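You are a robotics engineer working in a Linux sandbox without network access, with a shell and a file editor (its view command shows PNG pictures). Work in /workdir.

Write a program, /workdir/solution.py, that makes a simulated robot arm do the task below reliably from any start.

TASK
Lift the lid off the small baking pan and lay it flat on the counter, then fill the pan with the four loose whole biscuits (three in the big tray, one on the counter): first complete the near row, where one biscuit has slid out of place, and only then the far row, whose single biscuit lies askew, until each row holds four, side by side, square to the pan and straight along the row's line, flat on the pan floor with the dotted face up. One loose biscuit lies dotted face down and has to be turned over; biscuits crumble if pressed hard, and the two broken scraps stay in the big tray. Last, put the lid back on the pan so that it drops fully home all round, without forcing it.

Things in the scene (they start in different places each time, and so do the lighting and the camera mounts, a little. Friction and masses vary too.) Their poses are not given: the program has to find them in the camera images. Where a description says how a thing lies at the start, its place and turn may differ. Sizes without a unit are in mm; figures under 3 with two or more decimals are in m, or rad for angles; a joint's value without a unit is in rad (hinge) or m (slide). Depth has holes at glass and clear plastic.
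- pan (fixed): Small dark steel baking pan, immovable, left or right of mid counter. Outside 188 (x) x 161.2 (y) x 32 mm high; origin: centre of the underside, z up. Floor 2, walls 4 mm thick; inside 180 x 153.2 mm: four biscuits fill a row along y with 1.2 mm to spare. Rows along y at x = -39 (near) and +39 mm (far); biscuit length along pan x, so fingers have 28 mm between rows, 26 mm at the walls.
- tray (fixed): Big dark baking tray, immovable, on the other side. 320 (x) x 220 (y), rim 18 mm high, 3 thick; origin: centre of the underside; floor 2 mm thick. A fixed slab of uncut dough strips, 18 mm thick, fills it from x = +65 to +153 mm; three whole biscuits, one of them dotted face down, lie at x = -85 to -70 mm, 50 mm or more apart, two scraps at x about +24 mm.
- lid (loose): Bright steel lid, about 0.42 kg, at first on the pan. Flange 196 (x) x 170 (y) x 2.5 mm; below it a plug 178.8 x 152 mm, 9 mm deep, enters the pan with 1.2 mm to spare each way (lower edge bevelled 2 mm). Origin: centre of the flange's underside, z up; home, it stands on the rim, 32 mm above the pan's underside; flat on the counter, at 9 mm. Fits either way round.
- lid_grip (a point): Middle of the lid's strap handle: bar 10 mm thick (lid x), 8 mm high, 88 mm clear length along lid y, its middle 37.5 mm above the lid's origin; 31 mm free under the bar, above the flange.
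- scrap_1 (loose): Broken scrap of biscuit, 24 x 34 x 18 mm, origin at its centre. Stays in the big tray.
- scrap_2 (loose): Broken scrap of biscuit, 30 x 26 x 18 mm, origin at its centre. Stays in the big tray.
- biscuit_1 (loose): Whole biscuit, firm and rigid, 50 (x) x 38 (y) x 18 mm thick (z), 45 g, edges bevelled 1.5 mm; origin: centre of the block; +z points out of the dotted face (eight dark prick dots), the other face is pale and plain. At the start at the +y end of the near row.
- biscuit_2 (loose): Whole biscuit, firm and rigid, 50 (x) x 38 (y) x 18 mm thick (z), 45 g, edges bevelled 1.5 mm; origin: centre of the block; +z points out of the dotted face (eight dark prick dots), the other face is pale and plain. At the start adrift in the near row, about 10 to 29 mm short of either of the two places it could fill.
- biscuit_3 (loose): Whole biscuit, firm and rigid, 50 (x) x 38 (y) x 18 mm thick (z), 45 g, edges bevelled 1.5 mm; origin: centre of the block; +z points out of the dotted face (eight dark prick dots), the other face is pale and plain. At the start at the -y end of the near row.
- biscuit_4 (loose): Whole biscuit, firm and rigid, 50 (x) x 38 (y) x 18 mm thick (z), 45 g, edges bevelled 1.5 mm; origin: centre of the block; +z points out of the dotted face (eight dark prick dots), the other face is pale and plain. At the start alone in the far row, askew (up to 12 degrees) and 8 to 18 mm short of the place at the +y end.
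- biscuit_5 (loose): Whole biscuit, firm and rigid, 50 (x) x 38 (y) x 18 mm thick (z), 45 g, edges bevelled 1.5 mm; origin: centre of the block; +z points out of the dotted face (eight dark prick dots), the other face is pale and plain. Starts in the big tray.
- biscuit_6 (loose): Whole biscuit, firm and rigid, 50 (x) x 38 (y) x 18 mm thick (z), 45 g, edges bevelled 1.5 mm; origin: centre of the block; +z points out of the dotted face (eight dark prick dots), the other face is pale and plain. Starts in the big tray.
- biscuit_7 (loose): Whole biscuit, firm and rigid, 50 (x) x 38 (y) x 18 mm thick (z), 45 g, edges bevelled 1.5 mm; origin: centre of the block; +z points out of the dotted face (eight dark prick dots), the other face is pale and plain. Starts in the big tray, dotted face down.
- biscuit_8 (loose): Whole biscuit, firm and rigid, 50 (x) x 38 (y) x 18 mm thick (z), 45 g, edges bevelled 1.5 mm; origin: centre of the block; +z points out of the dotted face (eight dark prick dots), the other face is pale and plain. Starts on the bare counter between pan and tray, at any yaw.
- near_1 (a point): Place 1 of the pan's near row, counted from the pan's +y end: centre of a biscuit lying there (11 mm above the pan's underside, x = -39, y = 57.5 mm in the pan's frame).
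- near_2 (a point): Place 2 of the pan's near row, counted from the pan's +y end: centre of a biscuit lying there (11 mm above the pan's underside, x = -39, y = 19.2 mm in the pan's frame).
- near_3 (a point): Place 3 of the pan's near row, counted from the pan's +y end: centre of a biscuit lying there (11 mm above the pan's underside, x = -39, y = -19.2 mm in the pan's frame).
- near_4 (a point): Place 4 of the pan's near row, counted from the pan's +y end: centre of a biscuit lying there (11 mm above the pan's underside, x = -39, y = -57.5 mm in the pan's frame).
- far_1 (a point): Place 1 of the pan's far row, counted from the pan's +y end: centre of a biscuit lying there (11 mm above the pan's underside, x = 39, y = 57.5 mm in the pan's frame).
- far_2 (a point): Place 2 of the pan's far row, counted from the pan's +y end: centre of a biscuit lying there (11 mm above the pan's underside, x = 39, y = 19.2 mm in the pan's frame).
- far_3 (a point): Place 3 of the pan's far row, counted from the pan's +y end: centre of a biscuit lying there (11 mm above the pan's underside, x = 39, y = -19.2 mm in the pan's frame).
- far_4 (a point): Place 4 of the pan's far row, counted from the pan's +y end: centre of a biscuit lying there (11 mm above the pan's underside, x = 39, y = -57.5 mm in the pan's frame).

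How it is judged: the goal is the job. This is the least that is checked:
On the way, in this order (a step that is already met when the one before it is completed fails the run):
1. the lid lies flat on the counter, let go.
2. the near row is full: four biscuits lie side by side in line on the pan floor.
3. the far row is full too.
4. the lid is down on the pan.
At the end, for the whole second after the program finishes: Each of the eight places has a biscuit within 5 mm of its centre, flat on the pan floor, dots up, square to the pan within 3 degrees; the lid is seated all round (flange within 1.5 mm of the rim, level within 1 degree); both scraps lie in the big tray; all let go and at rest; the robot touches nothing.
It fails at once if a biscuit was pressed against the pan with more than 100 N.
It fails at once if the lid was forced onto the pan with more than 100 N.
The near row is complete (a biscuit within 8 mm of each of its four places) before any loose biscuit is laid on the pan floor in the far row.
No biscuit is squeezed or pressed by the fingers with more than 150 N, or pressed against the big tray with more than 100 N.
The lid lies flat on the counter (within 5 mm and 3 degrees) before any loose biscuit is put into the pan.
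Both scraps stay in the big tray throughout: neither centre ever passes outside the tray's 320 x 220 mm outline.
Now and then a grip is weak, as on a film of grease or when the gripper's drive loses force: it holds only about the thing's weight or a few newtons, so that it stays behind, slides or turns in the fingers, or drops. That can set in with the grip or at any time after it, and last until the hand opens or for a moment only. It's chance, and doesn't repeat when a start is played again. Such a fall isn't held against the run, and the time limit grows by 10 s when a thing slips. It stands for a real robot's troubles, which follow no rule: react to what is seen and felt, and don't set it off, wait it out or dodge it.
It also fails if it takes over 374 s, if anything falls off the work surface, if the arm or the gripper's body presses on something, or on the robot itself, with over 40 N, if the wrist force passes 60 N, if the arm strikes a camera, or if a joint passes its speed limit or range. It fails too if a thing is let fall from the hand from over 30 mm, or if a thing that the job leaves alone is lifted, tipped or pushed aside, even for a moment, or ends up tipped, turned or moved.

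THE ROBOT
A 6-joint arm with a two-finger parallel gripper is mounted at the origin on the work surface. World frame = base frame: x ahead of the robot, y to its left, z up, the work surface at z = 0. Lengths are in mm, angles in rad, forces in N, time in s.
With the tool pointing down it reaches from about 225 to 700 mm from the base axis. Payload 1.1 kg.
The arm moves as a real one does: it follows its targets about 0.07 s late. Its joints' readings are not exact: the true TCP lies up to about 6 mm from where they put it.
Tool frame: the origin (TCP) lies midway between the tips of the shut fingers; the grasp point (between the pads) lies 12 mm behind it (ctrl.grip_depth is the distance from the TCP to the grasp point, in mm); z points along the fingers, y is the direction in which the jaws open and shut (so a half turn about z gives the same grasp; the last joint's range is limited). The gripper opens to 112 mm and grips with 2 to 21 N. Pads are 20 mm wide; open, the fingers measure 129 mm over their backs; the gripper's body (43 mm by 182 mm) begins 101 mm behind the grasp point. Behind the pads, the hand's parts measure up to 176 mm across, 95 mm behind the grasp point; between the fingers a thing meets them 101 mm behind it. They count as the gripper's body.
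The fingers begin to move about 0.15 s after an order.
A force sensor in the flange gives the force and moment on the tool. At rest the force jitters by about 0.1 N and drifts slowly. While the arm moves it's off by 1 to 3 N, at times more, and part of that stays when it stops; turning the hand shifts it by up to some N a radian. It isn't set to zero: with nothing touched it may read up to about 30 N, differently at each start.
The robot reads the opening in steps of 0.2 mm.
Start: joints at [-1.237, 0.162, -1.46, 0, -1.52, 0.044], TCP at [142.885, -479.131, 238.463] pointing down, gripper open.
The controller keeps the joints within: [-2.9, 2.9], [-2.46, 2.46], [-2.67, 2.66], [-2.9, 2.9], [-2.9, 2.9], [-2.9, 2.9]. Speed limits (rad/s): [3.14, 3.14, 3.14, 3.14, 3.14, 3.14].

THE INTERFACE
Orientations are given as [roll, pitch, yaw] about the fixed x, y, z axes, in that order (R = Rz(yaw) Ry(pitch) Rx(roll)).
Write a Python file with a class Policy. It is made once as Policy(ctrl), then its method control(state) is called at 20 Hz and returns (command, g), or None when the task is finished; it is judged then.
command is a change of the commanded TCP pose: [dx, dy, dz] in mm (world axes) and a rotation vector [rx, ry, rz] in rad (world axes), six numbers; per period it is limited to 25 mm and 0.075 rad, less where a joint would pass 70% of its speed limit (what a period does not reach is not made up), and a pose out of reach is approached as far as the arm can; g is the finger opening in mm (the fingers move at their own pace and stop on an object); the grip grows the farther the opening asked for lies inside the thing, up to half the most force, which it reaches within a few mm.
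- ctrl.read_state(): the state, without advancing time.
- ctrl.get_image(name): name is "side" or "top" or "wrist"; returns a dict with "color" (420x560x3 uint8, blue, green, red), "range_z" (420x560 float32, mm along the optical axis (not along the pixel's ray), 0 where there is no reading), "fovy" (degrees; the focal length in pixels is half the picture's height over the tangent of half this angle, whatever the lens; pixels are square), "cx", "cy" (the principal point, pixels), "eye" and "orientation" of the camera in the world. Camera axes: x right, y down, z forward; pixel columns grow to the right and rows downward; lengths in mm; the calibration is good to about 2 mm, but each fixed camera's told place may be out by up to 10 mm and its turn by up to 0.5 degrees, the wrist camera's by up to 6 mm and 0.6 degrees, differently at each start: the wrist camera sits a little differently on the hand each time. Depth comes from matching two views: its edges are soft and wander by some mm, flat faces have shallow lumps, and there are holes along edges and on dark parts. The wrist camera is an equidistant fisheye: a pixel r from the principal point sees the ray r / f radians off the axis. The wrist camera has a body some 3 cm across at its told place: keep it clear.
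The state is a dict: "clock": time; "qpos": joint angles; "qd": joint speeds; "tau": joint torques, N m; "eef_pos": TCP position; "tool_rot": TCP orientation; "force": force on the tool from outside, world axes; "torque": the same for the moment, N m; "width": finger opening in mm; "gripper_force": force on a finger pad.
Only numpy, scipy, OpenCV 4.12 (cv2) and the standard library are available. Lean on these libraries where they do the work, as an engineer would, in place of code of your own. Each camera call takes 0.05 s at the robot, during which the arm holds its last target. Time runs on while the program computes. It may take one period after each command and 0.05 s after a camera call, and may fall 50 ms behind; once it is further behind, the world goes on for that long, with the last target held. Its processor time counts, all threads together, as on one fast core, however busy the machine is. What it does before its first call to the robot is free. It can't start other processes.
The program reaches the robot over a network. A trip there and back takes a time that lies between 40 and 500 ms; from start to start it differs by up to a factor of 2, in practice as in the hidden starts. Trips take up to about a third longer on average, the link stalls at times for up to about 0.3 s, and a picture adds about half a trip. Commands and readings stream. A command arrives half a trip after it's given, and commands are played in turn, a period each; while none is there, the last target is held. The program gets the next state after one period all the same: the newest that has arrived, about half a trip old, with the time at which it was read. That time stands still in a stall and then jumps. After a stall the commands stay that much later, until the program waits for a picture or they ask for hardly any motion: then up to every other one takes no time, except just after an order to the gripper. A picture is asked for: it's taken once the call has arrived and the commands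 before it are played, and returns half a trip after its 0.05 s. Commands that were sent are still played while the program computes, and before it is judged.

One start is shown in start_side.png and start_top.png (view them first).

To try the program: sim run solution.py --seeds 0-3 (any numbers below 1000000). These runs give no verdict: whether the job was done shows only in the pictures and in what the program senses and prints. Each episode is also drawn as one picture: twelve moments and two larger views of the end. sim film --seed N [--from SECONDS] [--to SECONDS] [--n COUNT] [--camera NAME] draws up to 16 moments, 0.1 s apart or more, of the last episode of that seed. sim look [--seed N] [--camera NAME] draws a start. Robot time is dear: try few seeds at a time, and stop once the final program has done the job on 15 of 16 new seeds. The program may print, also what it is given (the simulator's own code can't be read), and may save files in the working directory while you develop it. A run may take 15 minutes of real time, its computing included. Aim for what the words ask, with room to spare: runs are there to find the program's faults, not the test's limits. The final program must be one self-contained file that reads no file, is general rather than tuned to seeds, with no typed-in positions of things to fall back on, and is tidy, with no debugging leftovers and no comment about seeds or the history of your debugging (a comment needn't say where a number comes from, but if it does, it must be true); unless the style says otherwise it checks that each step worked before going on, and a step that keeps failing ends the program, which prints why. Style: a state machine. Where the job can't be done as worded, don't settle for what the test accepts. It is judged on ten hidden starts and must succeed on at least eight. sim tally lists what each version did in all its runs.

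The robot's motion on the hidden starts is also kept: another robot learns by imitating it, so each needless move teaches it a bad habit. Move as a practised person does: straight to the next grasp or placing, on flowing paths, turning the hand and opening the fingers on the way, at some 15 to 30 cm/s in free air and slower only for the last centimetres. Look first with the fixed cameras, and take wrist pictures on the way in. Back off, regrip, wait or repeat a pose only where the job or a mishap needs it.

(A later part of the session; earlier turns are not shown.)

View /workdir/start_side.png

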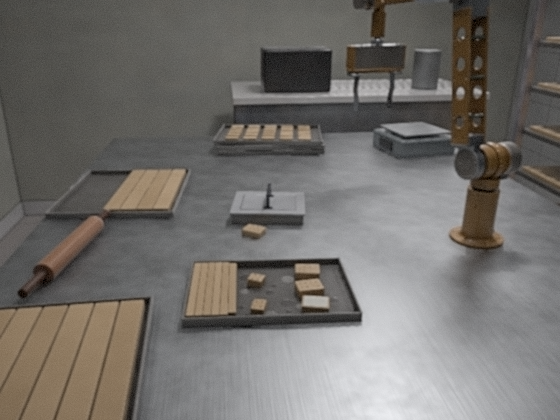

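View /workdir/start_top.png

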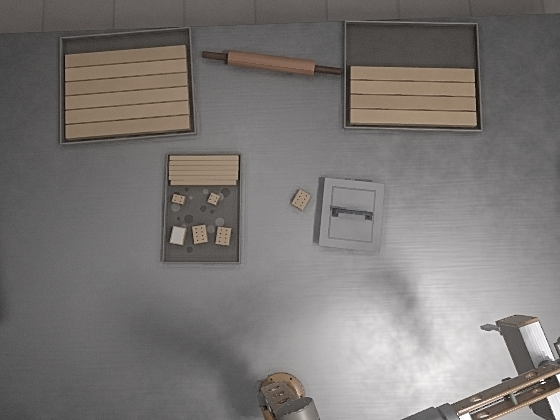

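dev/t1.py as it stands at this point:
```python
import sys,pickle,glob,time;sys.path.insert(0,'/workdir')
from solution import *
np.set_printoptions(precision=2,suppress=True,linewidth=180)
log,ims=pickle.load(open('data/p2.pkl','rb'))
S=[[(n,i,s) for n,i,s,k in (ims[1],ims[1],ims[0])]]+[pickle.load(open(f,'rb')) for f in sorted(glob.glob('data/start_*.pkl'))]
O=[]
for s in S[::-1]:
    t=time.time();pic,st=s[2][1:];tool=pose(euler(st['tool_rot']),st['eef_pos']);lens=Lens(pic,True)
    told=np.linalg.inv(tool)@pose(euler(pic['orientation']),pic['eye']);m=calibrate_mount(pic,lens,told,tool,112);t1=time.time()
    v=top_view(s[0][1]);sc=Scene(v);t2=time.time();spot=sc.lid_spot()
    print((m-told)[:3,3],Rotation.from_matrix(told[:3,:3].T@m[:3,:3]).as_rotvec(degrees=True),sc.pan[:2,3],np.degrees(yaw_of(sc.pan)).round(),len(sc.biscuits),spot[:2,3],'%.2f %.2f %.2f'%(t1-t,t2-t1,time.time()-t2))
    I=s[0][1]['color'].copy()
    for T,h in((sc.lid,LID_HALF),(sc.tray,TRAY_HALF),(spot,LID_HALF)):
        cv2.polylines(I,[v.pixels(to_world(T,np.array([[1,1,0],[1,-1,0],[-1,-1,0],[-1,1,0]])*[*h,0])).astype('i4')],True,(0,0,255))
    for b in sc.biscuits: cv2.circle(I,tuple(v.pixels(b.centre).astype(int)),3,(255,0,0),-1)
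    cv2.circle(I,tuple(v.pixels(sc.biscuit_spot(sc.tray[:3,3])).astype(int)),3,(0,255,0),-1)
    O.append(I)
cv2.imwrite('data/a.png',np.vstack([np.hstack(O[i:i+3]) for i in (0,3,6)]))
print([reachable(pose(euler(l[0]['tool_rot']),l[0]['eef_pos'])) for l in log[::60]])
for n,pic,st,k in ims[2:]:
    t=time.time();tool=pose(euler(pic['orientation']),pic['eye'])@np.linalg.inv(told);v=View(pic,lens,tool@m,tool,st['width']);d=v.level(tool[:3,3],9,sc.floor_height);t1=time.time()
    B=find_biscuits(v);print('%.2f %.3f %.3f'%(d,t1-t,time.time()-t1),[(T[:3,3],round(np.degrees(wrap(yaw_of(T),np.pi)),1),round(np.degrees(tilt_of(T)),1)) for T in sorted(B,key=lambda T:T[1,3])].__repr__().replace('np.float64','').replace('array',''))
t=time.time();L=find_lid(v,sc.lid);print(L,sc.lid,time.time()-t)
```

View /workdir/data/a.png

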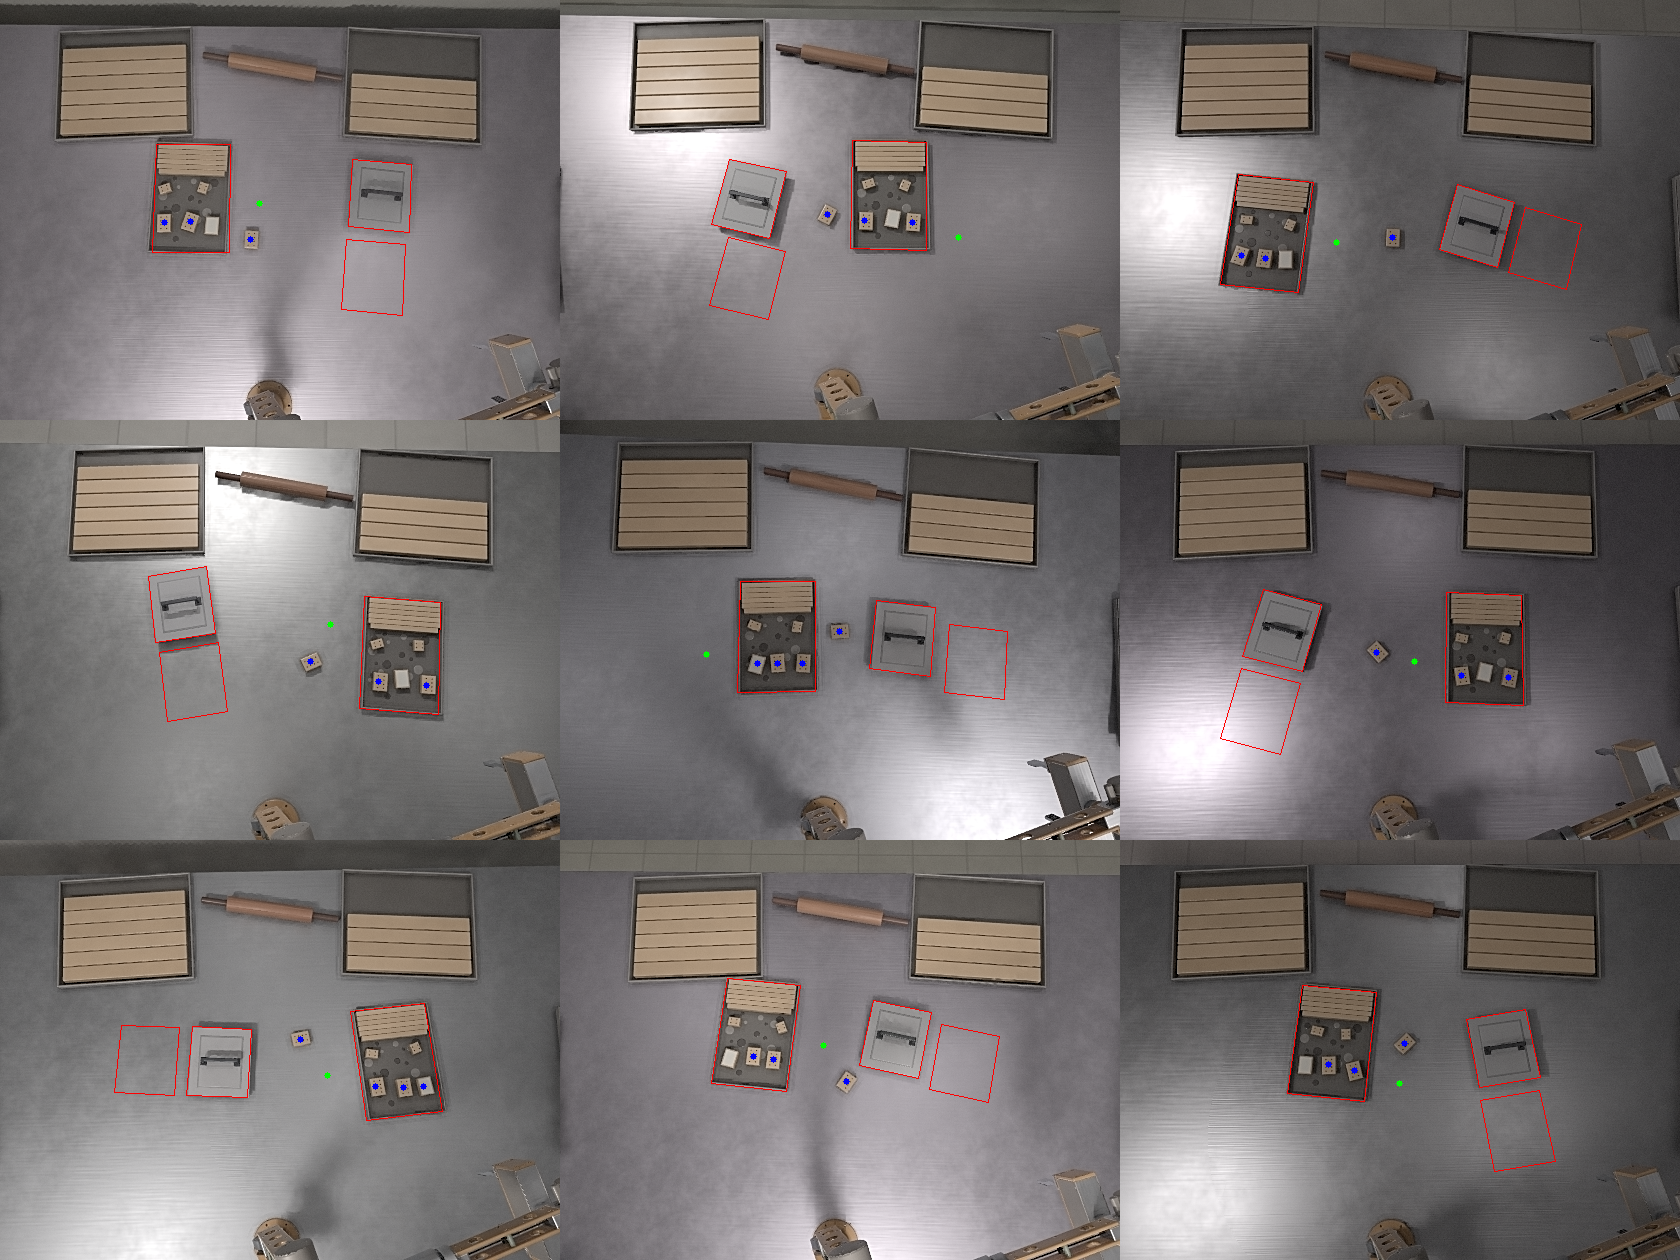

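```bash
cd /workdir; cat > dev/t2.py <<'E'
exec(open('dev/t1.py').read().split("O=[]")[0])
pic,st=S[0][2][1:];tool=pose(euler(st['tool_rot']),st['eef_pos']);lens=Lens(pic,True)
told=np.linalg.inv(tool)@pose(euler(pic['orientation']),pic['eye']);m=calibrate_mount(pic,lens,told,tool,112)
O=[]
for n,pic,st,k in (ims[4],ims[6],ims[9]):
    tool=pose(euler(pic['orientation']),pic['eye'])@np.linalg.inv(told);v=View(pic,lens,tool@m,tool,st['width'])
    c=pic['color'].astype('f4');ch=cv2.GaussianBlur((c[...,2]-c[...,0])/(c[...,2]+5),(0,0),.7)
    I=pic['color'].copy();I[v.tan]=(0,0,255);I[v.hand]//=3
    O.append(np.hstack([pic['color'],I,cv2.applyColorMap(np.clip(ch*500,0,255).astype('u1'),cv2.COLORMAP_TURBO)]))
cv2.imwrite('data/a.png',np.vstack(O))
print(ims[4][1]['color'][125,160:235:3].T)
for s in S:
    v=top_view(s[0][1]);raised = (view:=v).height>7;raised&=(v.height<65)&(np.linalg.norm(v.points[..., :2], axis=2) < 740)
    tan=v.tan&raised;pale=v.red>.8*np.median(v.red[tan])
    o=[]
    for r in blobs(morph(tan|(raised&pale),cv2.MORPH_OPEN,3),40):
        h=np.percentile(v.height[r],80);o.append('%.2f/%.2f/%.0f'%(len(r[0])*(np.median(v.depth[r])/v.lens.focal)**2*h/BISCUIT.prod(),v.tan[r].mean(),h))
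    print(*sorted(o))
E
python3 dev/t2.py
```

View /workdir/data/a.png

```text
[[ 67  60 117 144 151 150 153 152 152 154 151 149 152 150 154 150 149 150 150 142 102  36  43  21  23]
 [ 69  65 130 156 158 156 159 159 158 160 158 155 158 156 160 156 155 156 157 153 119  50  51  24  25]
 [ 72  70 142 165 163 160 162 162 162 164 161 159 162 160 163 160 158 159 161 161 134  63  59  28  28]]
0.42/0.81/16 0.49/0.82/16 1.00/0.02/19 1.01/0.79/19 1.26/1.00/22 1.32/0.89/19 1.33/0.85/21 10.83/0.99/20 20.13/0.00/35 5.67/0.00/36
0.00/0.00/25 0.00/0.00/33 0.28/0.00/31 0.34/0.70/15 0.37/0.77/14 0.40/0.00/34 0.62/0.00/30 1.01/0.00/19 1.03/0.63/19 1.12/0.78/18 1.23/0.98/26 1.30/0.86/20 22.07/0.00/35 3.19/0.00/36 7.89/0.98/21
0.46/0.85/16 0.49/0.64/29 0.62/0.84/19 0.66/1.00/24 0.76/0.74/16 0.99/0.08/19 1.16/0.79/18 1.26/0.84/19 10.35/0.99/21 30.61/0.00/36
0.42/0.82/16 0.54/0.00/24 0.63/0.85/19 0.91/0.69/17 1.07/0.00/21 1.25/0.90/19 1.46/0.84/21 1.47/1.00/26 11.09/0.99/20 32.04/0.00/35
0.00/0.00/23 0.00/0.00/25 0.46/0.00/32 0.50/0.79/19 0.56/0.88/18 1.04/0.69/19 1.30/0.89/19 1.96/0.83/27 11.72/0.98/20 2.22/0.50/18 27.07/0.00/35
0.39/0.74/17 0.48/0.77/16 1.05/0.59/18 1.14/0.05/21 1.22/0.81/20 1.45/0.80/21 1.48/1.00/26 11.50/0.98/20 30.19/0.00/35
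0.44/0.65/17 0.56/0.61/20 0.98/0.82/19 1.04/0.06/19 1.21/0.80/19 1.26/0.62/20 1.30/0.00/36 1.41/1.00/29 11.03/0.90/20 2.13/0.00/39 5.98/0.00/35
0.45/0.64/17 0.49/0.71/19 0.94/0.65/18 1.03/0.75/17 1.07/0.00/20 1.15/0.78/19 1.68/1.00/23 11.59/0.97/21 31.47/0.00/35
0.00/0.00/32 0.22/0.00/23 0.46/0.66/18 0.53/0.72/18 0.54/0.00/34 1.01/0.00/19 1.01/0.51/18 1.22/0.72/18 1.22/0.77/20 1.58/0.00/35 15.21/0.00/36 2.20/0.00/36 2.76/0.85/26 8.78/0.96/19
```

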